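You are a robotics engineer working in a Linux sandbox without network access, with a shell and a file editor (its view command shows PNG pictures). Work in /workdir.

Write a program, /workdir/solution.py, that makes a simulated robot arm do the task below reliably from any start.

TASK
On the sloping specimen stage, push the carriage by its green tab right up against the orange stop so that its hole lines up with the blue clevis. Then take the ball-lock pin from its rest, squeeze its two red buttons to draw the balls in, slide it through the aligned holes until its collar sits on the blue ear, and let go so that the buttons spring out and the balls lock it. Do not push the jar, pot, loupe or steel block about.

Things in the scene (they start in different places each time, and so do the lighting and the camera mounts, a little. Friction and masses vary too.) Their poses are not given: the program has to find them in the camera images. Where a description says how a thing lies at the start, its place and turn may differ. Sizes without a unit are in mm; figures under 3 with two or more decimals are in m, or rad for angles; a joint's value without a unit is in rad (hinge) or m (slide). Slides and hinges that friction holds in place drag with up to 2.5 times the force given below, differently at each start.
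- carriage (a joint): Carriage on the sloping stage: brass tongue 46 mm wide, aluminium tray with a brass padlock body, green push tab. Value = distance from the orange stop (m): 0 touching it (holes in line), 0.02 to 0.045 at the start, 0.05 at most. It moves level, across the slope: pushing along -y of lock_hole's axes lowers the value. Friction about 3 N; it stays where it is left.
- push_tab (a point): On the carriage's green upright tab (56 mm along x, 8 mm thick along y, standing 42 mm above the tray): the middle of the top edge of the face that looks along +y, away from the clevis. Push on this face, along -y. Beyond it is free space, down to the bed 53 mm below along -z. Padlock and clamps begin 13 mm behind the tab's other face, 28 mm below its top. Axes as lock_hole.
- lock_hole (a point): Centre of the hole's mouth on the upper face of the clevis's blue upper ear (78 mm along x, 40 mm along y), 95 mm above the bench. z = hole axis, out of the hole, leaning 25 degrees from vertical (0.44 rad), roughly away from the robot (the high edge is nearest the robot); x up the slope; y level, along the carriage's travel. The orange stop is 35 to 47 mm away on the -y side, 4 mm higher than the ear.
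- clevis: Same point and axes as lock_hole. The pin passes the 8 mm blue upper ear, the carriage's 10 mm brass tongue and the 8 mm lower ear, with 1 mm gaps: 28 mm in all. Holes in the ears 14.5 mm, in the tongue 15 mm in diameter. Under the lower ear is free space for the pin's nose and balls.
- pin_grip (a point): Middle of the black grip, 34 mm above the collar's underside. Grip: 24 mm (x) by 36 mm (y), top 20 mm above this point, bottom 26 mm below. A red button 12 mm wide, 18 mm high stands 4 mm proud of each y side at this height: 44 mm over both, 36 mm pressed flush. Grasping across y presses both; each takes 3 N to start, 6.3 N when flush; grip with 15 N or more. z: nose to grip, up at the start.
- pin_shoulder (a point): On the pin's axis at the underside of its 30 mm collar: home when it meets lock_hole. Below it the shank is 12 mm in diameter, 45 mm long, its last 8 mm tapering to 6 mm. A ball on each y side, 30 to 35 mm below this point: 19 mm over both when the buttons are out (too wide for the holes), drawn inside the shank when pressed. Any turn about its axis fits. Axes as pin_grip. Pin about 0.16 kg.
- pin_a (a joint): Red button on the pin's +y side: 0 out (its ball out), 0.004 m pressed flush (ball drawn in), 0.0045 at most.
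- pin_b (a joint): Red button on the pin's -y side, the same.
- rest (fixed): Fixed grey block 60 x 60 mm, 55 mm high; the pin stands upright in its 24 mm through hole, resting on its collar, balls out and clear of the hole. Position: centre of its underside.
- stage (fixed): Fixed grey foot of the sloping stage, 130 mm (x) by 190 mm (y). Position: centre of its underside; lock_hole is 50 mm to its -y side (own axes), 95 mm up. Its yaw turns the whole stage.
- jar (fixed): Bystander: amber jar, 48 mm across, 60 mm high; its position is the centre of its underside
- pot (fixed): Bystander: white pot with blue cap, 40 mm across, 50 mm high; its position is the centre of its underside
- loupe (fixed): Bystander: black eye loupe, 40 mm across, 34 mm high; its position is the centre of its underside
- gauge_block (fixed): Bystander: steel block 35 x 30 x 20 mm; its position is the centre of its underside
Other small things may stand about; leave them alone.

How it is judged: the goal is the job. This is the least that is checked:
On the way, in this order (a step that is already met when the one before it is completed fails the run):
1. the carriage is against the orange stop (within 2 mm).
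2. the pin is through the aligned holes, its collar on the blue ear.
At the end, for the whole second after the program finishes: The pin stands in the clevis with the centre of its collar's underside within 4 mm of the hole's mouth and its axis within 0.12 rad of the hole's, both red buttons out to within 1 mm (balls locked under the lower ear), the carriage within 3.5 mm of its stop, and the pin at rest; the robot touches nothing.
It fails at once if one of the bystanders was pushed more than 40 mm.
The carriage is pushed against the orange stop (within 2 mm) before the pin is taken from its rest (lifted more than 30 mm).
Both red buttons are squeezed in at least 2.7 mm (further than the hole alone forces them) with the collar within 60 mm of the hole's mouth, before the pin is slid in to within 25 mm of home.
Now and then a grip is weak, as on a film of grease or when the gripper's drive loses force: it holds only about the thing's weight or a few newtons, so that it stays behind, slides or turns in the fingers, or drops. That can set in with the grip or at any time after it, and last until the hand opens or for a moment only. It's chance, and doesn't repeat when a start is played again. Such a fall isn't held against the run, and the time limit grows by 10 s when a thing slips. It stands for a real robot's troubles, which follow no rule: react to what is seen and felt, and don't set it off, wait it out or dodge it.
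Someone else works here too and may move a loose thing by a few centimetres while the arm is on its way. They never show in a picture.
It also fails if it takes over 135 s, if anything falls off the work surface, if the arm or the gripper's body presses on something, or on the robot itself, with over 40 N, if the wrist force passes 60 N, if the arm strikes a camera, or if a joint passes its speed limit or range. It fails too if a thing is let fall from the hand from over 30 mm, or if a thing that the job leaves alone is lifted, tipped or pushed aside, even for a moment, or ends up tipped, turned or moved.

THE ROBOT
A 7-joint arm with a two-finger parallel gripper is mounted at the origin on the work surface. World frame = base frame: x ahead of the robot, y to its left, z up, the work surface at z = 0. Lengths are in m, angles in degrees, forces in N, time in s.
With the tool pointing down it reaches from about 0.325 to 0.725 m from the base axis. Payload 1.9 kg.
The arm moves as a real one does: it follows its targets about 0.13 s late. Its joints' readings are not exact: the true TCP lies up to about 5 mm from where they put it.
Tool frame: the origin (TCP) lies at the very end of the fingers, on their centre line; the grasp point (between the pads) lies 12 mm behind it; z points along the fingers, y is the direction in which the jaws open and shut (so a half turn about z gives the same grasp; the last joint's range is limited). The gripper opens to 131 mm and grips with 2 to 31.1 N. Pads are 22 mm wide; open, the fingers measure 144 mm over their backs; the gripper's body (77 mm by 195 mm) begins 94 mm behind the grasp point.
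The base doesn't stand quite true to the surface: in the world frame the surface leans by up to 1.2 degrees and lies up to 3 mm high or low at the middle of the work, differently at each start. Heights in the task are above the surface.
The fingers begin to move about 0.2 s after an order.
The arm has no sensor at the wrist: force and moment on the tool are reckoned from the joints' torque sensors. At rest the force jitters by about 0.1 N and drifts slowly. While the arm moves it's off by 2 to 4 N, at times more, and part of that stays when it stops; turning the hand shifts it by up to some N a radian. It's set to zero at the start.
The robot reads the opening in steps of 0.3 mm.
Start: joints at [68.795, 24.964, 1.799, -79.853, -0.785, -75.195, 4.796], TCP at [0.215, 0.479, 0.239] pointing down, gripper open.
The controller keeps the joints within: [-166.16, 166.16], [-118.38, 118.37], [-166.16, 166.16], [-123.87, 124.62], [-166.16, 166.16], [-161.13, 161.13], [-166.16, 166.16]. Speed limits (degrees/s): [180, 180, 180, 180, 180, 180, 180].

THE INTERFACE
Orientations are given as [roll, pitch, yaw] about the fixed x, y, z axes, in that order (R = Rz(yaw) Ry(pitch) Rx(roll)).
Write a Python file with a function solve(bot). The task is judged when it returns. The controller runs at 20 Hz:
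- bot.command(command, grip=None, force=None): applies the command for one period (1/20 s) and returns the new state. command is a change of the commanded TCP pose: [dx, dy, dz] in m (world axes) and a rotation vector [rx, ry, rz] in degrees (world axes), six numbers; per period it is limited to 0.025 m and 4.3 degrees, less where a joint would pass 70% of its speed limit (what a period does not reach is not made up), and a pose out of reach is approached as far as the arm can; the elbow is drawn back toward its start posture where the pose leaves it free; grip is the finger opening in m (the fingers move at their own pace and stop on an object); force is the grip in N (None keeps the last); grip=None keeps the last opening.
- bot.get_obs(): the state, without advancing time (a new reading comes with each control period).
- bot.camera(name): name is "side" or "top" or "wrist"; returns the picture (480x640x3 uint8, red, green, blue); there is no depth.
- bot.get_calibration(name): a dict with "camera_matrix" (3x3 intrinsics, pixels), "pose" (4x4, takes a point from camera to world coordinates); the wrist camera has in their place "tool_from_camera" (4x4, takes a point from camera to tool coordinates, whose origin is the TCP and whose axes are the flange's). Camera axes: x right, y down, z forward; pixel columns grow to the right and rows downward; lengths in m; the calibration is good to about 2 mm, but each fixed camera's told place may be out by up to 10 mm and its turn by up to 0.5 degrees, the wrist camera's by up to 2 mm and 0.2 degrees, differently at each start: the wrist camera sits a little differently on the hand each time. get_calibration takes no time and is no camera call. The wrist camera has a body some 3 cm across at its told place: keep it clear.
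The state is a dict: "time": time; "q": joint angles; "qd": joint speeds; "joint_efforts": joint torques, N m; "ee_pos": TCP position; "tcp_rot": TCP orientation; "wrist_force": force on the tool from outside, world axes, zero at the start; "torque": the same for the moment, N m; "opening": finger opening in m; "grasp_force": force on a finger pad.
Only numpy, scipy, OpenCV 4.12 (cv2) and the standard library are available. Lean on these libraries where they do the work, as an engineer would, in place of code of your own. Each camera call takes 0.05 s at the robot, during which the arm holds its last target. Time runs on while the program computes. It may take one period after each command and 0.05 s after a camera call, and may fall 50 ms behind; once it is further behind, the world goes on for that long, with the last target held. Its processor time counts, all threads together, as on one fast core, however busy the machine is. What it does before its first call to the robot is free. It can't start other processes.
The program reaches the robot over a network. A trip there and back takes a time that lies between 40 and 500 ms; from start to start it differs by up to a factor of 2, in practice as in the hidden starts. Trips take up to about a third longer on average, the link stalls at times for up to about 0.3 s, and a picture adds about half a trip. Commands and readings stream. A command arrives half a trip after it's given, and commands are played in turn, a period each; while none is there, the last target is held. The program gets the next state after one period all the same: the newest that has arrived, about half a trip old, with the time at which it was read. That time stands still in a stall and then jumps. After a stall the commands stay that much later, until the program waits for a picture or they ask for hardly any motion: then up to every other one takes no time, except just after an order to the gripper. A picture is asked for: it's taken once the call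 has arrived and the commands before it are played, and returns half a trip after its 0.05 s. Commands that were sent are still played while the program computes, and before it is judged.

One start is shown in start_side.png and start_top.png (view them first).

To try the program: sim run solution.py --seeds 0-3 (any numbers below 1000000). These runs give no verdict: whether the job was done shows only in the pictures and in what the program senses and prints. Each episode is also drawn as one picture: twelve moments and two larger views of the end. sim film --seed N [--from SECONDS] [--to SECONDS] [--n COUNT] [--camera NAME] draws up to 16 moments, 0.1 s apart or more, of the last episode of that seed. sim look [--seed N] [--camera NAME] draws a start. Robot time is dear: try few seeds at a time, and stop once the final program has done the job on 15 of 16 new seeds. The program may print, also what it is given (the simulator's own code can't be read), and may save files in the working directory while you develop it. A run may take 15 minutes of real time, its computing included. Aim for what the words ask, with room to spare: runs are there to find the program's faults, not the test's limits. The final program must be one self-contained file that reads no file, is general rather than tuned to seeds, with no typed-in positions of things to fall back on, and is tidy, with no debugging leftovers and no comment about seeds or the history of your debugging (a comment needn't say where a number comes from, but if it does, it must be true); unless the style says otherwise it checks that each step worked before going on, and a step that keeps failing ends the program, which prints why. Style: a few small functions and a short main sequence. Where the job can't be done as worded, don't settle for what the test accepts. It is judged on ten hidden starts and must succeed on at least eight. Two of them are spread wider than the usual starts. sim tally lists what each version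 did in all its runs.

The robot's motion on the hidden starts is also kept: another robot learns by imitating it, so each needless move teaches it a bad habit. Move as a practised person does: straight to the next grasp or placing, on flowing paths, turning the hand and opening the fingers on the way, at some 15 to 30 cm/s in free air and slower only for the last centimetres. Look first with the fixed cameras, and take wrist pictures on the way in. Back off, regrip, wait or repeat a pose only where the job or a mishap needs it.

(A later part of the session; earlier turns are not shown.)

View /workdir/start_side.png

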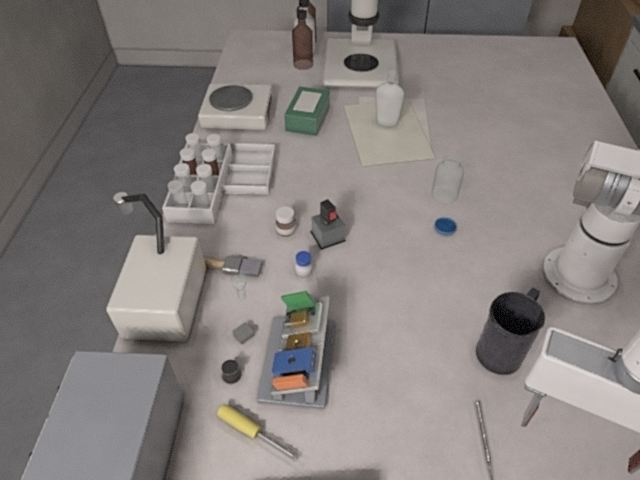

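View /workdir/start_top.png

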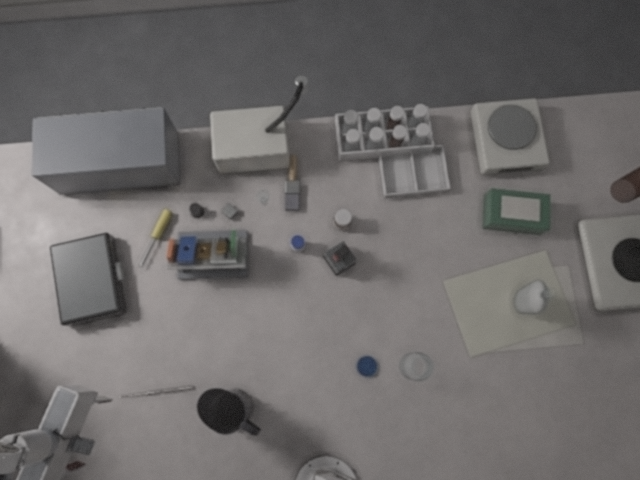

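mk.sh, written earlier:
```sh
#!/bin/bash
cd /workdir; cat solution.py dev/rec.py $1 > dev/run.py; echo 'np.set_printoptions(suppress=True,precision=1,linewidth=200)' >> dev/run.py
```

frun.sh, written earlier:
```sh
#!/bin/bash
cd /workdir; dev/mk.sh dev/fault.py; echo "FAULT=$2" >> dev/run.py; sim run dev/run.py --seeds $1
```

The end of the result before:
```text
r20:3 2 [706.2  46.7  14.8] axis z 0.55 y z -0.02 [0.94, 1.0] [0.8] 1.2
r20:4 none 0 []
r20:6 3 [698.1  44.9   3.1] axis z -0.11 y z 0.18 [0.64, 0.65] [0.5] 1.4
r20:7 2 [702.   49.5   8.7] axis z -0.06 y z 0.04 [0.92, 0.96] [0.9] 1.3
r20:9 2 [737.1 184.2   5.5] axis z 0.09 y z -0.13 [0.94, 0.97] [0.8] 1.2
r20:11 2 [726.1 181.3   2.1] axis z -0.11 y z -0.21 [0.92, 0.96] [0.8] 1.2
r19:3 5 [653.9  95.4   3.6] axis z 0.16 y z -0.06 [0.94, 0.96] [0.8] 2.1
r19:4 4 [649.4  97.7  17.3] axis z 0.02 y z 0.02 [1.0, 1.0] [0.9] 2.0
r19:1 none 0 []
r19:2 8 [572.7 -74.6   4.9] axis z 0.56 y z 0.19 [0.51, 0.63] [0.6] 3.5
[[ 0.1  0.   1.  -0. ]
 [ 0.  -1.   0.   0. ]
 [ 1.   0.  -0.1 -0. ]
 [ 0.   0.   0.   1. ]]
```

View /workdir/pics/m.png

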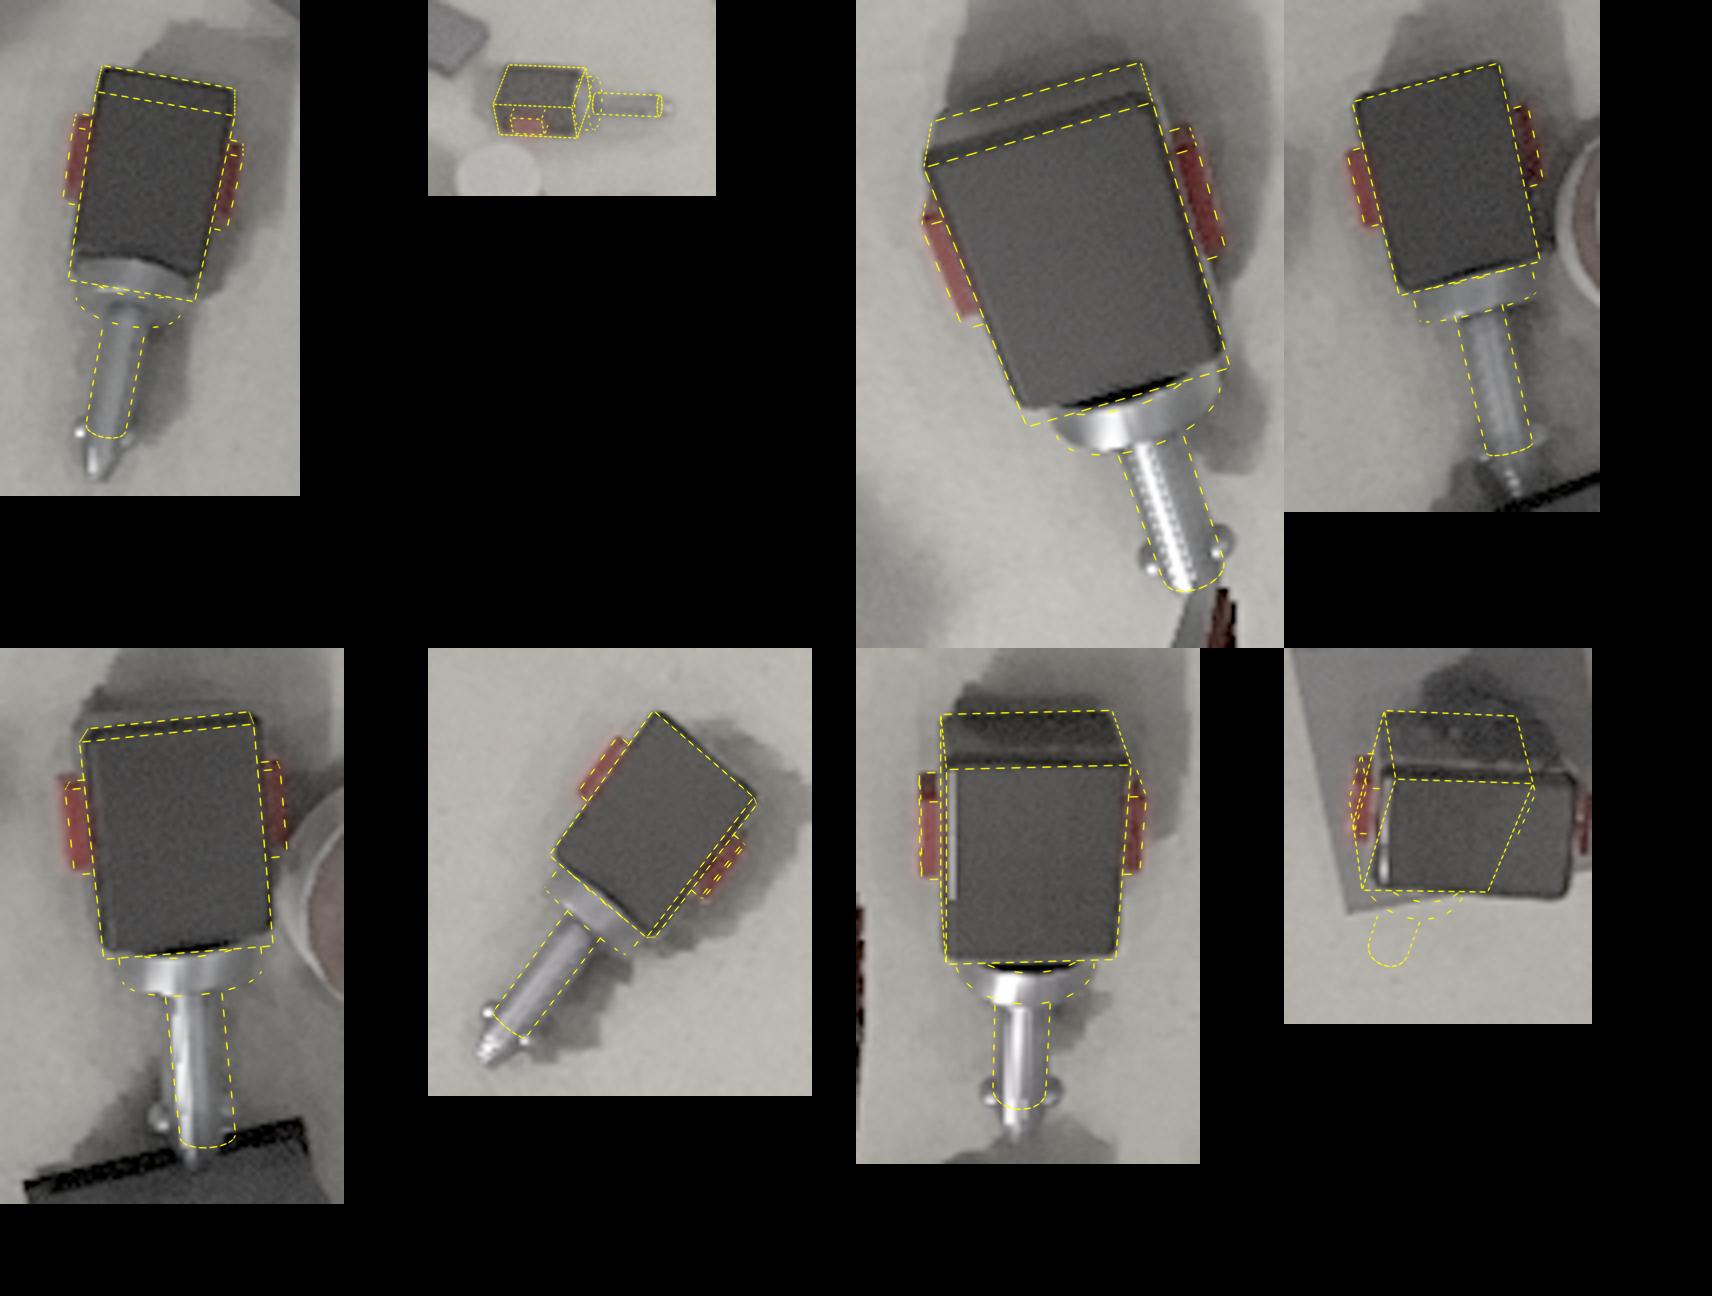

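```bash
cd /workdir && cat -n solution.py
```

```bash
cd /workdir && cat dev/mk.sh dev/frun.sh dev/rec.py dev/t10.py dev/pics.py dev/util.py; ls dev data; sim tally
```

```text
     1	"""Push the carriage against its stop, then lock it with the ball-lock pin.
     2	
     3	Poses are 4x4 matrices. The pin's frame is pin_grip, the stage's is lock_hole and the hand's is the TCP.
     4	Things are found by matching wire models of them to the edges and colours of a picture.
     5	"""
     6	import itertools
     7	from contextlib import suppress
     8	
     9	import cv2
    10	import numpy as np
    11	from numpy.linalg import inv, norm
    12	from scipy.optimize import differential_evolution
    13	from scipy.spatial.transform import Rotation
    14	
    15	MM = 0.001
    16	PERIOD = 0.05
    17	TRIES = 5
    18	
    19	SLOPE = 0.44
    20	HOLE_HEIGHT = 0.095
    21	STANDING_HEIGHT = 0.089     # of pin_grip above the bench, with the pin in its rest
    22	SHANK_LENGTH = 0.045
    23	TAB_SHUT = 0.091            # y of the tab's face with the carriage at its stop
    24	CARRY_HEIGHT = 0.24         # of pin_grip, so that the nose clears the tab
    25	
    26	FINGER = 0.0065             # a finger's thickness
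    27	BITE = 0.017                # how far the fingertips reach past pin_grip
    28	OPEN, AJAR = 0.075, 0.057
    29	FIRM, LIGHT = 22.0, 5.5     # N; the light grip carries the pin but lets it be turned
    30	FAST, NEAR, SLOW, CREEP = 0.28, 0.16, 0.045, 0.014      # m/s
    31	TURN_RATE = 1.0             # rad/s
    32	SHOULDER_HEIGHT, HAND_LENGTH = 0.282, 0.339
    33	EASY_SPAN = (0.39, 0.74)    # from shoulder to wrist, with the elbow neither folded up nor straight
    34	
    35	RED, ORANGE, GREEN, BLUE, BLACK = range(5)
    36	
    37	
    38	class Failure(Exception):
    39	    """A step did not work."""
    40	
    41	
    42	def frame(x=0.0, y=0.0, z=0.0, yaw=0.0, pitch=0.0, roll=0.0):
    43	    """The pose at a place and turn; arrays give a stack of poses."""
    44	    values = np.stack(np.broadcast_arrays(x, y, z, yaw, pitch, roll), axis=-1)
    45	    pose = np.zeros(values.shape[:-1] + (4, 4)) + np.eye(4)
    46	    pose[..., :3, 3] = values[..., :3]
    47	    pose[..., :3, :3] = Rotation.from_euler("ZYX", values[..., 3:]).as_matrix()
    48	    return pose
    49	
    50	
    51	def heading(pose):
    52	    """The yaw of a pose whose y axis is about level."""
    53	    return np.arctan2(-pose[0, 1], pose[1, 1])
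    54	
    55	
    56	def angle_between(a, b):
    57	    return Rotation.from_matrix(a[:3, :3].T @ b[:3, :3]).magnitude()
    58	
    59	
    60	def apart(a, b):
    61	    """The level distance between two poses."""
    62	    return norm((a - b)[:2, 3])
    63	
    64	
    65	def slipped(held, x=0.0, y=0.0, z=0.0, turn=0.0):
    66	    """The pin's pose in the hand after a shift along the hand's axes and a turn between the pads."""
    67	    grip = held[:3, 3]
    68	    return frame(grip[0] + x, grip[1] + y, grip[2] + z, pitch=turn) @ frame(*-grip) @ held
    69	
    70	
    71	SEATED = frame(z=0.034, yaw=np.pi)      # the pin at home, in the stage's frame
    72	NOSE = (0, 0, -0.079, 1)                # in the pin's frame
    73	
    74	
    75	# ---------------------------------------------------------------- wire models (sizes in mm)
    76	
    77	def prism(corners, heights, step, rounded=False):
    78	    """Samples along an upright prism's edges: point, direction, both faces' normals, outline-only flag."""
    79	    corners = np.c_[corners, np.zeros(len(corners))]
    80	    up, sides = np.array([0, 0, 1.0]), np.roll(corners, -1, axis=0) - corners
    81	    low, high = np.outer(heights, up)
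    82	    out = np.cross(sides, up) / norm(sides, axis=1, keepdims=True)
    83	    samples = []
    84	    for i, corner in enumerate(corners):
    85	        for start, run, normals, flag in ((corner + high, sides[i], (out[i], up), False),
    86	                                          (corner + low, sides[i], (out[i], -up), False),
    87	                                          (corner + low, high - low, (out[i], out[i - 1]), rounded)):
    88	            count = int(np.ceil(norm(run) / step))
    89	            samples += [[(start + run * (k + 0.5) / count) * MM, run / norm(run), *normals, [flag] * 3]
    90	                        for k in range(count)]
    91	    return np.array(samples, np.float32)
    92	
    93	
    94	def block(x, y, z, step):
    95	    return prism([(x[0], y[0]), (x[1], y[0]), (x[1], y[1]), (x[0], y[1])], z, step)
    96	
    97	
    98	def cylinder(radius, z, step):
    99	    angles = np.linspace(0, 2 * np.pi, 16, endpoint=False)
   100	    return prism(radius * np.c_[np.cos(angles), np.sin(angles)], z, step, rounded=True)
   101	
   102	
   103	def spots(x, y, z):
   104	    return np.array(list(itertools.product(x, y, z))) * MM
   105	
   106	
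   107	class Shape:
   108	    """Edges, coloured patches (colour, weight, points) and a solid box that may hide some of them."""
   109	
   110	    def __init__(self, edges, patches=(), solid=None):
   111	        self.edges, self.patches, self.solid = np.concatenate(edges), patches, solid
   112	
   113	    def unhidden(self, eye, points):
   114	        if self.solid is None:
   115	            return True
   116	        enter, leave = 0.004, 1.0
   117	        for axis, limits in enumerate(self.solid):
   118	            run = eye[:, axis, None] - points[:, axis] + 1e-9
   119	            a, b = ((limit * MM - points[:, axis]) / run for limit in limits)
   120	            enter, leave = np.maximum(enter, np.minimum(a, b)), np.minimum(leave, np.maximum(a, b))
   121	        return enter > leave
   122	
   123	    def showing(self, eye):
   124	        """How much each edge sample counts; less if it is foreshortened or its face is seen edge-on."""
   125	        point, run, first, second, flag = self.edges.transpose(1, 0, 2)
   126	        along, a, b = ((eye @ n.T - (point * n).sum(1)) / norm(eye, axis=1, keepdims=True)
   127	                       for n in (run, first, second))
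   128	        shows = (np.maximum(a, b) > 0) & ((flag[:, 0] == 0) | (np.minimum(a, b) < 0))
   129	        length = np.minimum(1.5 * np.sqrt(np.maximum(1 - along ** 2, 0.02)), 1)
   130	        width = np.minimum(0.4 + 5 * np.minimum(np.where(a > 0, a, 1), np.where(b > 0, b, 1)), 1)
   131	        return (shows & self.unhidden(eye, point)) * length * width
   132	
   133	    def match(self, view, poses):
   134	        """How well the picture agrees with the shape at each of the poses."""
   135	        eye = (inv(poses) @ view.pose[:, 3])[:, :3].astype(np.float32)
   136	        strength = view.edge_strength(poses, self.edges[:, 0], self.edges[:, 1])
   137	        score = 2 * ((strength - 0.15) * self.showing(eye)).mean(1)
   138	        for colour, weight, points in self.patches:
   139	            found = cv2.remap(view.colour[colour], *view.project(poses, points), cv2.INTER_LINEAR)
   140	            score += weight * ((found - 0.3) * self.unhidden(eye, points)).mean(1)
   141	        return score
   142	
   143	
   144	# Bevelled parts are drawn a little under size, where their edges show.
   145	GRIP = ((-11.2, 11.2), (-17.2, 17.2), (-26, 19.2))
   146	GRIP_EDGES = [block(*GRIP, 3), cylinder(15, (-34, -26), 8)]
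   147	GRIP_TOP = (BLACK, 0.3, spots((-9, 0, 9), (-15, -5, 5, 15), (20,)))
   148	HEAD = Shape(GRIP_EDGES + [block((-5.7, 5.7), (-21.8, 21.8), (-9, 9), 5)],
   149	             [GRIP_TOP, (RED, 0.6, spots((-4, 0, 4), (-20.5, 20.5), (-6, 0, 7)))], GRIP)
   150	SQUEEZED = Shape(GRIP_EDGES, [GRIP_TOP, (RED, -0.3, spots((-9, 0, 9), (-15, 15), (20,)))], GRIP)
   151	SHANK = Shape([cylinder(6, (-71, -34), 4)], solid=((-14, 14), (-16, 16), (-34, 19)))
   152	FLANKS = Shape([SHANK.edges], [(BLACK, 0.3, spots((-12, 12), (-14, 0, 14), (-22, -9, 4, 16)))], GRIP)
   153	REST = Shape([block((-30, 30), (-30, 30), (-86, -34), 6), block((-33, 33), (-33, 33), (-89, -86), 12)],
   154	             solid=GRIP)
   155	PAD = Shape([block((-12, 10), (-1.25, 1.25), (-63, -2), 4)])
   156	CLEVIS = Shape([block((-39, 39), (-20, 20), (-8, 0), 5), cylinder(7.25, (-1, -1), 5)[::2],
   157	                block((-29.6, 29.6), (-46.6, -35.4), (-20, 4), 6)],
   158	               [(BLUE, 0.4, spots((-36, -18, 18, 36), (-17, 17), (0,))),
   159	                (ORANGE, 0.2, spots((-26, 0, 26), (-44, -38), (4,)))])
   160	TAB = Shape([block((-27.6, 27.6), (-7.6, -0.4), (-9, 33), 6)],
   161	            [(GREEN, 0.4, spots((-24, -8, 8, 24), (-6, -2), (33,)))])
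   162	# The stage with its carriage shut, less the ear's high end, which the held pin hides.
   163	SHUT = Shape([CLEVIS.edges[(CLEVIS.edges[:, 0, 0] < 0.012) | (CLEVIS.edges[:, 0, 1] < -0.03)],
   164	              block((-27.6, 27.6), (TAB_SHUT / MM - 7.6, TAB_SHUT / MM - 0.4), (-9, 33), 8)])
   165	# Points on the fingers, the underside of the gripper's body and the wrist camera.
   166	HAND_POINTS = np.r_[spots((-11, 11), (-38, 38), (0, -35, -70)),
   167	                    spots((-39, 0, 39), (-98, -50, 0, 50, 98), (-106,)), spots((82,), (-22,), (-164,))]
   168	
   169	
   170	# ---------------------------------------------------------------- seeing
   171	
   172	class View:
   173	    """One picture as edge and colour maps, with the camera's pose."""
   174	
   175	    def __init__(self, image, matrix, pose):
   176	        self.matrix, self.pose = matrix, pose
   177	        dark, bench = np.float32(np.percentile(image[:400:4, ::4], (0.5, 50), axis=(0, 1)))
   178	        haze = max(dark.min() - 0.15 * bench.mean(), 0)
   179	        rgb = np.maximum(image.astype(np.float32) - haze, 0) / (bench - haze)
   180	        root = cv2.GaussianBlur(np.sqrt(rgb), (0, 0), 0.6)
   181	        gx, gy = cv2.Scharr(root, -1, 1, 0, scale=1 / 32), cv2.Scharr(root, -1, 0, 1, scale=1 / 32)
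   182	        xx, xy, yy = (cv2.transform(g, np.ones((1, 3))) for g in (gx * gx, gx * gy, gy * gy))
   183	        strongest = cv2.blur(cv2.dilate(xx + yy, np.ones((5, 5))), (3, 3)) + 0.03 ** 2
   184	        self.tensor = cv2.merge([xx / strongest, xy / strongest, yy / strongest])
   185	        r, g, b = cv2.split(cv2.GaussianBlur(rgb, (0, 0), 1.0))
   186	        grey = (r + g + b) / 3
   187	        tints = (r - g - 2 * abs(g - b), r - g - 0.3 * abs(g - b), g - np.maximum(r, b), b - r)
   188	        self.colour = [np.clip(c, 0, 1) for c in [4 * t / (grey + 0.3) for t in tints] + [1.6 - 2 * grey]]
   189	
   190	    def project(self, poses, points):
   191	        """Pixel columns and rows of points that are given in the frames poses."""
   192	        camera = (self.matrix @ (inv(self.pose) @ poses)[..., :3, :]).astype(np.float32)
   193	        p = camera[..., :3] @ points.T.astype(np.float32) + camera[..., 3:]
   194	        return p[..., 0, :] / p[..., 2, :], p[..., 1, :] / p[..., 2, :]
   195	
   196	    def edge_strength(self, poses, points, directions):
   197	        """From 0 to 1: how clear an edge runs through each point in its direction."""
   198	        u, v = self.project(poses, points)
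   199	        du, dv = np.subtract(self.project(poses, points + directions * MM), (u, v))
   200	        xx, xy, yy = cv2.split(cv2.remap(self.tensor, u, v, cv2.INTER_LINEAR))
   201	        across = (xx * dv * dv - 2 * xy * du * dv + yy * du * du) / (du * du + dv * dv + 1e-9)
   202	        return np.maximum(across - 0.5 * (xx + yy - across), 0) ** 0.75
   203	
   204	    def blobs(self, colour, height, areas):
   205	        """Where blobs of a colour and a range of areas lie if they are at this height; only those in reach."""
   206	        _, _, stats, centres = cv2.connectedComponentsWithStats((self.colour[colour] > 0.3).astype(np.uint8))
   207	        centres = centres[[i for i in np.argsort(-stats[:, 4]) if areas[0] <= stats[i, 4] <= areas[1]]]
   208	        rays = np.c_[centres, np.ones(len(centres))] @ (self.pose[:3, :3] @ inv(self.matrix)).T
   209	        points = self.pose[:3, 3] + rays * (height - self.pose[2, 3]) / rays[:, 2:]
   210	        return [p for p in points if 0.25 < norm(p[:2]) < 0.8][:8]
   211	
   212	
   213	def search(what, score, guesses, reach, least):
   214	    """The best-scoring parameters within reach of one of the guesses."""
   215	    def evolve(guess, rounds=90):
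   216	        bounds = np.c_[np.subtract(guess, reach), np.add(guess, reach)]
   217	        return differential_evolution(lambda x: -score(x), bounds, strategy="rand1bin", maxiter=rounds,
   218	                                      mutation=(0.3, 0.7), recombination=0.9, tol=0.002, polish=False,
   219	                                      rng=0, vectorized=True, updating="deferred")
   220	    if len(guesses) > 1:
   221	        guesses = [min(guesses, key=lambda guess: evolve(guess, 20).fun)]
   222	    best = evolve(guesses[0]) if guesses else None
   223	    if best is None or -best.fun < least:
   224	        raise Failure(f"cannot see the {what}")
   225	    return best.x
   226	
   227	
   228	def find_stage(view, shape, guesses, reach, least):
   229	    """The stage's pose, from guesses (x, y, z, yaw)."""
   230	    x = search("clevis", lambda x: shape.match(view, frame(*x, -SLOPE)), guesses, reach, least)
   231	    return frame(*x, -SLOPE)
   232	
   233	
   234	def find_tab(view, stage):
   235	    """The y of the tab's face in the stage's frame."""
   236	    return search("tab", lambda x: TAB.match(view, stage @ frame(*x)), [(0, TAB_SHUT + 0.025, 0)],
   237	                  (0.003, 0.03, 0.002), 0.15)[1]
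   238	
   239	
   240	def find_rest(view, guesses, reach):
   241	    """The pose of the pin in the middle of its rest, from guesses (x, y, z, yaw, the rest's yaw)."""
   242	    def score(x):
   243	        return HEAD.match(view, frame(*x[:4])) + REST.match(view, frame(*x[:3], x[4]))
   244	    return frame(*search("pin in its rest", score, guesses, reach, 0.5)[:4])
   245	
   246	
   247	def find_standing_pin(view, near, reach, least=0.35):
   248	    """The pose of the pin in the rest or the hole; reach is (x, y, z, yaw[, pitch, roll]) in the frame near."""
   249	    x = search("pin", lambda x: HEAD.match(view, near @ frame(*x)), [np.zeros(len(reach))], reach, least)
   250	    return near @ frame(*x)
   251	
   252	
   253	def find_lying_pin(view, places):
   254	    """The pose of the pin lying on its side with its grip near one of the places, or on something above it."""
   255	    def pose(x):
   256	        return frame(*x[:5]) @ frame(yaw=x[5])
   257	
   258	    def score(x):
   259	        return HEAD.match(view, pose(x)) + FLANKS.match(view, pose(x))
   260	
   261	    def raised(x):
   262	        return np.r_[x[:3] + np.multiply.outer(ray / ray[2], x[6]), x[3:6]]
   263	
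   264	    guesses = [(*p, yaw, np.pi / 2, np.pi / 4) for p in places for yaw in np.arange(4) * np.pi / 2]
   265	    x = search("fallen pin", score, guesses, (0.03, 0.03, 0.003, 0.9, 0.3, np.pi / 2), 0.3)
   266	    ray = x[:3] - view.pose[:3, 3]
   267	    return pose(raised(search("fallen pin", lambda x: score(raised(x)), [(*x, 0.05)],
   268	                              (0.008, 0.008, 0, 0.15, 0.3, 0.5, 0.06), 0.6)))
< truncated lines 269-379 >
...9	
   380	    def squeezes_buttons(self):
   381	        return 0.034 < self.state["opening"] < 0.0375
   382	
   383	    def grips_firmly(self):
   384	        """Whether the fingers press hard on the pin, but for a brief dip."""
   385	        return self.has_pin() and max(state["grasp_force"] for state in self.states[-7:]) > 0.7 * FIRM
   386	
   387	
   388	def arch(start, goal, height):
   389	    """Fast legs from one pose to another by way of a height; short ways stay lower."""
   390	    distance = apart(start, goal)
   391	    ramp = (goal - start)[:2, 3] * min(0.045 / (distance + 1e-9), 0.4)
   392	    corners = [frame(*side * ramp, np.clip(height - pose[2, 3], 0, 2 * distance)) @ pose
   393	               for side, pose in ((1, start), (-1, goal))]
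   394	    return [(corners[0], FAST), (corners[1], FAST), (goal, NEAR)]
   395	
   396	
   397	def in_hand(lean, bite=BITE):
   398	    """The pin's pose in a hand that grips across its y axis, leaning toward its -x side."""
   399	    return inv(frame(pitch=-lean, roll=np.pi) @ frame(z=bite))
   400	
   401	
   402	def overreach(hand):
   403	    """How far a pose of the hand is outside the arm's easy reach."""
   404	    span = norm((hand @ frame(z=-HAND_LENGTH))[:3, 3] - (0, 0, SHOULDER_HEIGHT))
   405	    return max(0, EASY_SPAN[0] - span, span - EASY_SPAN[1])
   406	
   407	
   408	def awkwardness(hand, stage, rest):
   409	    """A cost for a pose of the hand that is hard to reach, twists or straightens the wrist, or meets a fixture."""
   410	    wrist = (hand @ frame(z=-HAND_LENGTH))[:3, 3]
   411	    from_base = frame(yaw=-np.arctan2(wrist[1], wrist[0])) @ hand @ frame(roll=np.pi)
   412	    twist, straightening = abs(heading(from_base)), -from_base[0, 2]
   413	    points = HAND_POINTS @ hand[:3, :3].T + hand[:3, 3]
   414	    depth = 0
   415	    for base, low, high in ((frame(*stage[:3, 3], heading(stage)), (-75, -60, -200), (75, 150, 45)),
   416	                            (rest, (-45, -45, -200), (45, 45, -30))):
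   417	        local = (points - base[:3, 3]) @ base[:3, :3]
   418	        depth += max(0, np.minimum(local - np.multiply(low, MM), np.multiply(high, MM) - local).min(1).max())
   419	    return overreach(hand) + 0.2 * max(0, twist - np.pi / 2) + 0.3 * max(0, straightening - 0.3) + 2 * depth
   420	
   421	
   422	def over_hole(stage, held):
   423	    """The pin's pose for a last look at the hole: close above it, and out of the camera's way."""
   424	    return stage @ frame(x=0.012 + 0.06 * angle_between(held, in_hand(0)), z=SHANK_LENGTH + 0.028) @ SEATED
   425	
   426	
   427	def choose_grasp(stage, pin):
   428	    """The grasp with the least lean that keeps both the pin and the hole in easy reach."""
   429	    return min((in_hand(lean) for lean in np.arange(0, 0.55, 0.02)),
   430	               key=lambda held: max(overreach(pose @ inv(held)) for pose in (pin, over_hole(stage, held))))
   431	
   432	
   433	# ---------------------------------------------------------------- the job
   434	
   435	def push_carriage(arm, stage, tab):
   436	    """Push the carriage against its stop. Returns the stage as seen from near, and legs that lead away."""
   437	    def hand(face, lift=0.0):
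   438	        x, y, z, _ = stage @ (0, face + FINGER, 0.015, 1)
   439	        return frame(x, y, z + lift, heading(stage) + np.pi, roll=np.pi)
   440	
   441	    def at_stop():
   442	        gap = (inv(stage) @ arm.pose)[1, 3] - FINGER - TAB_SHUT
   443	        return gap < 0.008 and arm.blocked(-stage[:3, 1], 3.5)
   444	
   445	    arm.glide((hand(tab + 0.015, 0.09), FAST, 0))
   446	    view = arm.look()
   447	    stage = find_stage(view, CLEVIS, [(*stage[:3, 3], heading(stage))], (0.04, 0.04, 0.018, 0.2), 0.4)
   448	    legs = [(hand(find_tab(view, stage) + 0.014), NEAR), (hand(TAB_SHUT + 0.003), SLOW)]
   449	    for beyond in (0.012, 0.019, 0.026):    # the wrist yields about 1 mm per N
   450	        if arm.glide(*legs, (hand(TAB_SHUT - beyond), 0.6 * SLOW), until=at_stop) or arm.wait(1.0, at_stop):
   451	            return stage, [(hand(TAB_SHUT + 0.012, 0.005), NEAR), (hand(TAB_SHUT + 0.015, 0.06), FAST)]
   452	        legs = []
   453	    raise Failure("the carriage does not reach its stop")
   454	
   455	
   456	def approach(arm, pin, held, way=None, opening=OPEN):
   457	    """Bring the open hand to where a grasp begins, and look."""
   458	    arm.held = held
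   459	    start = pin @ inv(held) @ frame(z=-0.09)
   460	    way = way or arch(arm.target, start, 0.2)[:2]
   461	    arm.glide(*way, (start, FAST, opening))
   462	    return arm.look()
   463	
   464	
   465	def grasp(arm, pin, speed=0.8 * NEAR):
   466	    def bumped():
   467	        return norm(arm.state["wrist_force"] - free) > 10
   468	
   469	    hand, free, arm.force = pin @ inv(arm.held), arm.state["wrist_force"], FIRM
   470	    if arm.glide((hand @ frame(z=-0.045), 1.2 * speed), (hand, speed), (hand, speed, 0), until=bumped):
   471	        let_go(arm, arm.state["opening"])
   472	        raise Failure("something is in the way of the fingers")
   473	    if not arm.wait(1.8, arm.grips_firmly):
   474	        let_go(arm)
   475	        raise Failure("no firm grip on the pin")
   476	
   477	
   478	def let_go(arm, opening=AJAR):
   479	    """Take the load off, open the fingers and draw back."""
   480	    here = arm.pose
   481	    arm.glide((here, SLOW), (here @ frame(z=-0.4 * MM), 0.002, opening), (here @ frame(z=-0.07), NEAR))
   482	
   483	
   484	def take_to_hole(arm, stage, pin):
   485	    """Carry the pin from its rest to just above the hole. Returns the stage as seen from there."""
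   486	    def slipping():
   487	        still_near = apart(arm.target @ arm.held, pin) < 0.05
   488	        return not arm.squeezes_buttons() or (still_near and not arm.grips_firmly())
   489	
   490	    planned, clear = arm.held, frame(z=SHANK_LENGTH + 0.01) @ pin
   491	    if arm.carry((clear, NEAR), *arch(clear, over_hole(stage, planned), CARRY_HEIGHT), until=slipping):
   492	        raise Failure("the grip gave way")
   493	    view = arm.look_at_held_pin()
   494	    if not arm.squeezes_buttons() or angle_between(planned, arm.held) > 0.15 or arm.held[2, 3] > 0:
   495	        raise Failure("the pin has slipped in the fingers")
   496	    return find_stage(view, SHUT, [(*stage[:3, 3], heading(stage))], (0.008, 0.008, 0.01, 0.04), 0.2)
   497	
   498	
   499	def slide_in(arm, home):
   500	    """Slide the held pin along its axis to home and let go. True if it was felt to arrive there."""
   501	    def out(hand):
   502	        return (inv(home) @ hand @ arm.held)[2, 3]
   503	
   504	    def stopped():
   505	        return not arm.has_pin() or (out(arm.pose) < SHANK_LENGTH + 0.008 and arm.blocked(-home[:3, 2], 5))
   506	
   507	    def press(*legs):
   508	        return arm.carry(*[(home @ frame(z=z), speed) for z, speed in legs], until=stopped) or arm.wait(0.9, stopped)
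   509	
   510	    legs = [(SHANK_LENGTH + 0.014, 0.7 * NEAR), (SHANK_LENGTH + 0.003, SLOW), (SHANK_LENGTH - 0.01, CREEP),
   511	            (0.005, SLOW)]
   512	    felt = press(*[leg for leg in legs if leg[0] < out(arm.target)], (-0.003, CREEP)) or press((-0.008, CREEP))
   513	    if not arm.has_pin():
   514	        raise Failure("the pin has dropped")
   515	    if not felt:
   516	        arm.look_at_held_pin()
   517	    short = out(arm.pose)
   518	    if short > 0.022:
   519	        arm.carry((home @ frame(z=SHANK_LENGTH + 0.028), 0.5 * NEAR))
   520	        raise Failure("the pin does not go in")
   521	    let_go(arm)
   522	    return felt and short < 0.01
   523	
   524	
   525	def lock(arm, stage, pin):
   526	    """Grasp the pin, which stands in its rest or part way in the hole, and leave it locked."""
   527	    grasp(arm, pin)
   528	    if apart(pin, stage) < 0.06:
   529	        home = stage @ SEATED @ frame(yaw=heading(inv(stage @ SEATED) @ pin))
   530	    else:
   531	        home = take_to_hole(arm, stage, pin) @ SEATED
   532	    if not slide_in(arm, home):
   533	        raise Failure("the collar was not felt to meet the ear")
   534	    find_standing_pin(arm.look(), home, (0.008, 0.008, 0.008, 0.6))
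   535	
   536	
   537	# ---------------------------------------------------------------- mishaps
   538	
   539	def lift_to(arm, goal):
   540	    """Raise the held pin clear of its surroundings and carry it to a pose."""
   541	    pin = arm.target @ arm.held
   542	    clear = frame(z=np.clip(0.16 - pin[2, 3], 0, 0.08)) @ pin
   543	    if arm.carry((clear, NEAR), *arch(clear, goal, CARRY_HEIGHT), until=lambda: not arm.has_pin()):
   544	        raise Failure("the pin has dropped")
   545	
   546	
   547	def lever_upright(arm, home, fold):
   548	    """Hook the slanting pin's nose in the rest's hole and push it upright, turning it in the fingers by fold."""
   549	    def hand(turn, ahead, depth):
   550	        nose = facing @ slipped(arm.held, turn=turn) @ NOSE
   551	        return frame(*(home @ (0, 0, -0.034 - depth, 1) - nose)[:3] + ahead * way / norm(way)) @ facing
   552	
   553	    facing = home @ inv(slipped(arm.held, turn=fold))
   554	    way = -(facing @ arm.held)[:3, 2] * (1, 1, 0)
   555	    arm.glide((hand(0, 0.006, -0.012), 0.5 * NEAR), (hand(0, 0.006, 0.008), 0.5 * SLOW))
   556	    arm.force = LIGHT
   557	    arm.glide(*[(hand(share * fold, 0.012, 0.008 + 0.007 * share), 0.6 * SLOW) for share in np.linspace(0, 1, 6)])
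   558	    arm.held = slipped(arm.held, turn=fold)
   559	
   560	
   561	def stand_in_rest(arm, stage, rest):
   562	    """Put the held pin back in its rest, from where it can be grasped afresh. Returns its pose."""
   563	    def fold():
   564	        lean = np.arctan2(arm.held[0, 2], -arm.held[2, 2])
   565	        return lean - np.clip(lean, -0.75, 0.75)
   566	
   567	    def hand(pin):
   568	        return pin @ inv(slipped(arm.held, turn=fold()))
   569	
   570	    home = min((rest @ frame(yaw=spin) for spin in np.radians(np.arange(0, 360, 5))),
   571	               key=lambda pin: awkwardness(hand(pin), stage, rest) + 0.02 * angle_between(hand(pin), arm.target))
   572	    pin = arm.target @ arm.held
   573	    if apart(pin, rest) > 0.015 or pin[2, 3] > rest[2, 3] + SHANK_LENGTH - 0.01 or fold():
   574	        lift_to(arm, frame(z=SHANK_LENGTH + 0.035) @ hand(home) @ arm.held)
   575	        arm.look_at_held_pin()
   576	    if fold():
   577	        lever_upright(arm, home, fold())
   578	    slide_in(arm, home)
   579	    return home
   580	
   581	
   582	def look_for_pin(arm, stage, rest):
   583	    """The pose of the pin, which has left the hand: in its rest, in the hole or lying about."""
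   584	    if arm.grip == 0:
   585	        x, y, _ = [state for state in arm.states if state["grasp_force"] > 1][-1]["ee_pos"]
   586	        arm.glide((frame(z=0.03) @ arm.target, NEAR, OPEN), (frame(x, y, 0.22, np.arctan2(y, x), roll=np.pi), FAST))
   587	    height = (stage[2, 3] - HOLE_HEIGHT + rest[2, 3] - STANDING_HEIGHT) / 2 + 0.015
   588	    for name in ("wrist", "side", "top"):
   589	        view, poses = arm.look(name), []
   590	        with suppress(Failure):
   591	            return find_standing_pin(view, rest, (0.012, 0.012, 0.005, np.pi / 2), 0.45)
   592	        with suppress(Failure):
   593	            poses.append(find_standing_pin(view, stage @ frame(z=0.017) @ SEATED, (0.012, 0.012, 0.02, 1, 0.2, 0.2)))
   594	        with suppress(Failure):
   595	            poses.append(find_lying_pin(view, view.blobs(RED, height, (4, 400))))
   596	        if poses:
   597	            return max(poses, key=lambda pose: HEAD.match(view, pose[None])[0])
   598	    raise Failure("cannot find the pin")
   599	
   600	
   601	def grasp_lying(arm, pin, along, opening):
   602	    """Feel down onto the lying pin from above, and grasp it at a distance along its axis from pin_grip."""
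   603	    def plan(pin, yaw):
   604	        x, y, z, _ = pin @ (0, 0, along, 1)
   605	        yaw += (np.arctan2(pin[1, 2], pin[0, 2]) - yaw + np.pi / 2) % np.pi - np.pi / 2
   606	        hand = frame(x, y, z - 0.009, yaw, roll=np.pi)
   607	        if overreach(hand) > 0.025:
   608	            raise Failure("the pin lies out of reach")
   609	        return hand
   610	
   611	    hand = plan(pin, np.arctan2(pin[1, 3], pin[0, 3]))
   612	    view = approach(arm, pin, inv(hand) @ pin, opening=opening)
   613	    pin = find_lying_pin(view, [pin[:3, 3]])
   614	    arm.held = inv(plan(pin, heading(arm.pose @ frame(roll=np.pi)))) @ pin
   615	    grasp(arm, pin, CREEP)
   616	    roll = np.arctan2(arm.held[1, 1], arm.held[1, 0])
   617	    arm.held = arm.held @ frame(yaw=(roll + np.pi / 4) % (np.pi / 2) - np.pi / 4)     # the pads square it up
   618	
   619	
   620	def pick_up(arm, rest, pin):
   621	    """Grasp the lying pin by its grip. If that is hemmed in, first lay it on top of its rest by the shank."""
   622	    try:
   623	        grasp_lying(arm, pin, 0, AJAR)
   624	    except Failure:
   625	        grasp_lying(arm, pin, -0.051, 0.028)
   626	        x, y, z = rest[:3, 3]
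   627	        turned = frame(x, y, z - 0.018, np.arctan2(y, x), roll=np.pi) @ frame(*-arm.held[:3, 3]) @ arm.held
   628	        pin = turned @ frame(z=0.008)
   629	        lift_to(arm, frame(z=0.03) @ pin)
   630	        arm.carry((pin, CREEP))
   631	        let_go(arm)
   632	        grasp_lying(arm, pin, 0, AJAR)
   633	
   634	
   635	def regain(arm, stage, rest):
   636	    """Get the pin to stand in its rest or in the hole, with the hand ready above it. Returns its pose."""
   637	    arm.wait(0.4)
   638	    if not arm.has_pin():
   639	        pin = look_for_pin(arm, stage, rest)
   640	        if pin[2, 2] < 0.7:
   641	            pick_up(arm, rest, pin)
   642	    if arm.has_pin():
   643	        pin = stand_in_rest(arm, stage, rest)
   644	    pin = pin @ frame(yaw=np.pi * round((np.arctan2(pin[1, 3], pin[0, 3]) - heading(pin)) / np.pi))
   645	    return find_standing_pin(approach(arm, pin, choose_grasp(stage, pin)), pin, (0.012, 0.012, 0.005, 0.6))
   646	
   647	
   648	def do_job(arm):
   649	    stage, tab, rest = survey(arm.look("side"))
   650	    stage, way = push_carriage(arm, stage, tab)
   651	    view = approach(arm, rest, choose_grasp(stage, rest), way)
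   652	    rest = find_rest(view, [(*rest[:3, 3], heading(rest), 0)], (0.04, 0.04, 0.018, 0.5, np.pi / 4))
   653	    for attempt in range(TRIES):
   654	        try:
   655	            return lock(arm, stage, regain(arm, stage, rest) if attempt else rest)
   656	        except Failure as trouble:
   657	            print(f"Try {attempt + 1}: {trouble}.")
   658	    raise Failure(f"the pin is not locked after {TRIES} tries")
   659	
   660	
   661	def solve(bot):
   662	    try:
   663	        do_job(Arm(bot))
   664	        print("The pin is locked.")
   665	    except Failure as trouble:
   666	        print(f"Stopped: {trouble}.")
```

```text
#!/bin/bash
cd /workdir; cat solution.py dev/rec.py $1 > dev/run.py; echo 'np.set_printoptions(suppress=True,precision=1,linewidth=200)' >> dev/run.py
#!/bin/bash
cd /workdir; dev/mk.sh dev/fault.py; echo "FAULT=$2" >> dev/run.py; sim run dev/run.py --seeds $1

# ---- development recorder ----
import pickle as _pk, os as _os, traceback as _tb
class _Rec:
    def __init__(s,bot): s.b=bot;s.log=[];s.pics=[];s.notes=[]
    def command(s,c,grip=None,force=None):
        o=s.b.command(c,grip,force);s.log.append((np.array(c),grip,o))
        if len(s.log)%10==0 and s.pics[4:]: s.save()
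        return o
    def get_obs(s): return s.b.get_obs()
    def get_calibration(s,n): return s.b.get_calibration(n)
    def camera(s,n):
        im=s.b.camera(n);s.pics.append(dict(name=n,im=im,cal=s.b.get_calibration(n),o=s.b.get_obs(),i=len(s.log)));return im
    def save(s): _pk.dump(dict(log=s.log,pics=s.pics),open(s.path,'wb'))
_solve=solve
def solve(bot):
    r=_Rec(bot);k=0
    while True:
        try: r.path=f'/workdir/data/r{k}.pkl';open(r.path,'xb').close();break
        except FileExistsError: k+=1
    print('log r%d'%k)
    try: _solve(r)
    except Exception: print(_tb.format_exc()[-600:])
    r.save()
import sys;sys.path.insert(0,'/workdir')
from util import *
import solution as S
from solution import *
sc=[];de=S.differential_evolution
def spy(*a,**k):
    r=de(*a,**k)
    if k['maxiter']>20: sc.append(round(-float(r.fun),2))
    return r
S.differential_evolution=spy
ims=[]
for a in sys.argv[1:]:
    n,i=a.split(':');p=load(n)['pics'][int(i)];v=mk(View,p);sc.clear();t=time.time();B=v.blobs(RED,.015,(4,400))
    try: pin=find_lying_pin(v,B)
    except Failure: print(a,'none',len(B),sc);continue
    print(a,len(B),pin[:3,3]*1e3,'axis z',round(pin[2,2],2),'y z',round(pin[2,1],2),sc,HEAD.match(v,pin[None]),round(time.time()-t,1));ims.append(show(v,[(HEAD,pin),(SHANK,pin)],4))
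sheet(ims,4)
h=in_hand(1.5)@frame(yaw=.2);roll=np.arctan2(h[1,1],h[1,0]);print(h@frame(yaw=(roll+np.pi/4)%(np.pi/2)-np.pi/4))
from util import *
import sys
d=load(sys.argv[1]);ims=[]
for p in d['pics'][int(sys.argv[2]):]:
    im=p['im'][...,::-1].copy();o=p['o'];cv2.putText(im,f"{o['time']:.1f}",(5,25),0,.9,(0,255,255),2);ims.append(im)
    print(o['time'],o['ee_pos']*1e3,o['tcp_rot'],o['q'],o['opening'])
sheet(ims,3,sys.argv[3] if len(sys.argv)>3 else '/workdir/pics/m.png')
import pickle,cv2,numpy as np,time
from scipy.spatial.transform import Rotation
from vis import sheet,tool_pose
np.set_printoptions(suppress=True,precision=1,linewidth=200)
def load(n): return pickle.load(open(f'/workdir/data/{n}.pkl','rb'))
def mk(View,p):
    c=p['cal'];v=View(p['im'],c['camera_matrix'],c['pose'] if 'pose' in c else tool_pose(p['o'])@c['tool_from_camera']);v.raw=p['im'];return v
def show(view,items,z=4,pad=15):
    L=[]
    for sh,T in items:
        seen=sh.showing((np.linalg.inv(T)@view.pose[:,3])[None,:3])[0]>0;e=sh.edges[seen]
        L.append(np.stack([np.c_[view.project(T,e[:,0]+s*e[:,1]*.0008)] for s in (-1,1)],1))
    L=np.concatenate(L);px=L.reshape(-1,2)
    lo=np.clip(px.min(0)-pad,0,[600,440]).astype(int);hi=np.clip(px.max(0)+pad,lo+20,[640,480]).astype(int)
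    im=cv2.resize(view.raw[lo[1]:hi[1],lo[0]:hi[0],::-1],None,fx=z,fy=z,interpolation=cv2.INTER_CUBIC);im=(255*(im/255.)**.7).astype(np.uint8)
    cv2.polylines(im,list(np.round(((L-lo+.5)*z-.5)*16).astype(np.int32)),False,(0,255,255),1,cv2.LINE_AA,4)
    return im
data:
e0.pkl
e1.pkl
look
p0.pkl
r0.pkl
r1.pkl
r10.pkl
r11.pkl
r12.pkl
r13.pkl
r14.pkl
r15.pkl
r16.pkl
r17.pkl
r18.pkl
r19.pkl
r2.pkl
r20.pkl
r21.pkl
r22.pkl
r3.pkl
r4.pkl
r5.pkl
r6.pkl
r7.pkl
r8.pkl
r9.pkl

dev:
L.npy
base.py
col.py
ends.py
ex1.py
ex2.py
exp.py
fault.py
frun.sh
kin.py
mk.sh
pics.py
probe.py
rec.py
run.py
t1.py
t10.py
t2.py
t3.py
t4.py
t5.py
t6.py
t7.py
t8.py
t9.py
util.py
v1.py
v2.py
vis.py
wire.py
version 1, dev/probe.py: 1 runs, on seeds 0; peak wrist force 0 N, highest fall 0 mm, largest shift of a thing to be left alone 0 mm
version 2, dev/ex1.py: 2 runs, on seeds 0-1; peak wrist force 2 N, highest fall 0 mm, largest shift of a thing to be left alone 0 mm
version 3, dev/ex2.py: 2 runs, on seeds 2-3; peak wrist force 23 N, highest fall 0 mm, largest shift of a thing to be left alone 0 mm
version 4, dev/run.py: 2 runs, on seeds 4-5; peak wrist force 27 N, highest fall 0 mm, largest shift of a thing to be left alone 0 mm
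version 5, dev/run.py: 6 runs, on seeds 6-11; peak wrist force 23 N, highest fall 0 mm, largest shift of a thing to be left alone 0 mm
version 6, dev/run.py: 2 runs, on seeds 12-13; peak wrist force 62 N, highest fall 118 mm, largest shift of a thing to be left alone 0 mm
version 7, dev/run.py: 8 runs, on seeds 14-21; peak wrist force 33 N, highest fall 0 mm, largest shift of a thing to be left alone 0 mm
version 8, dev/run.py: 1 runs, on seeds 14; peak wrist force 17 N, highest fall 0 mm, largest shift of a thing to be left alone 0 mm
version 9, dev/run.py: 2 runs, on seeds 22-23; peak wrist force 60 N, highest fall 101 mm, largest shift of a thing to be left alone 0 mm
version 10, dev/run.py: 2 runs, on seeds 6,23; peak wrist force 4 N, highest fall 0 mm, largest shift of a thing to be left alone 0 mm
The program as it stands hasn't run.
```

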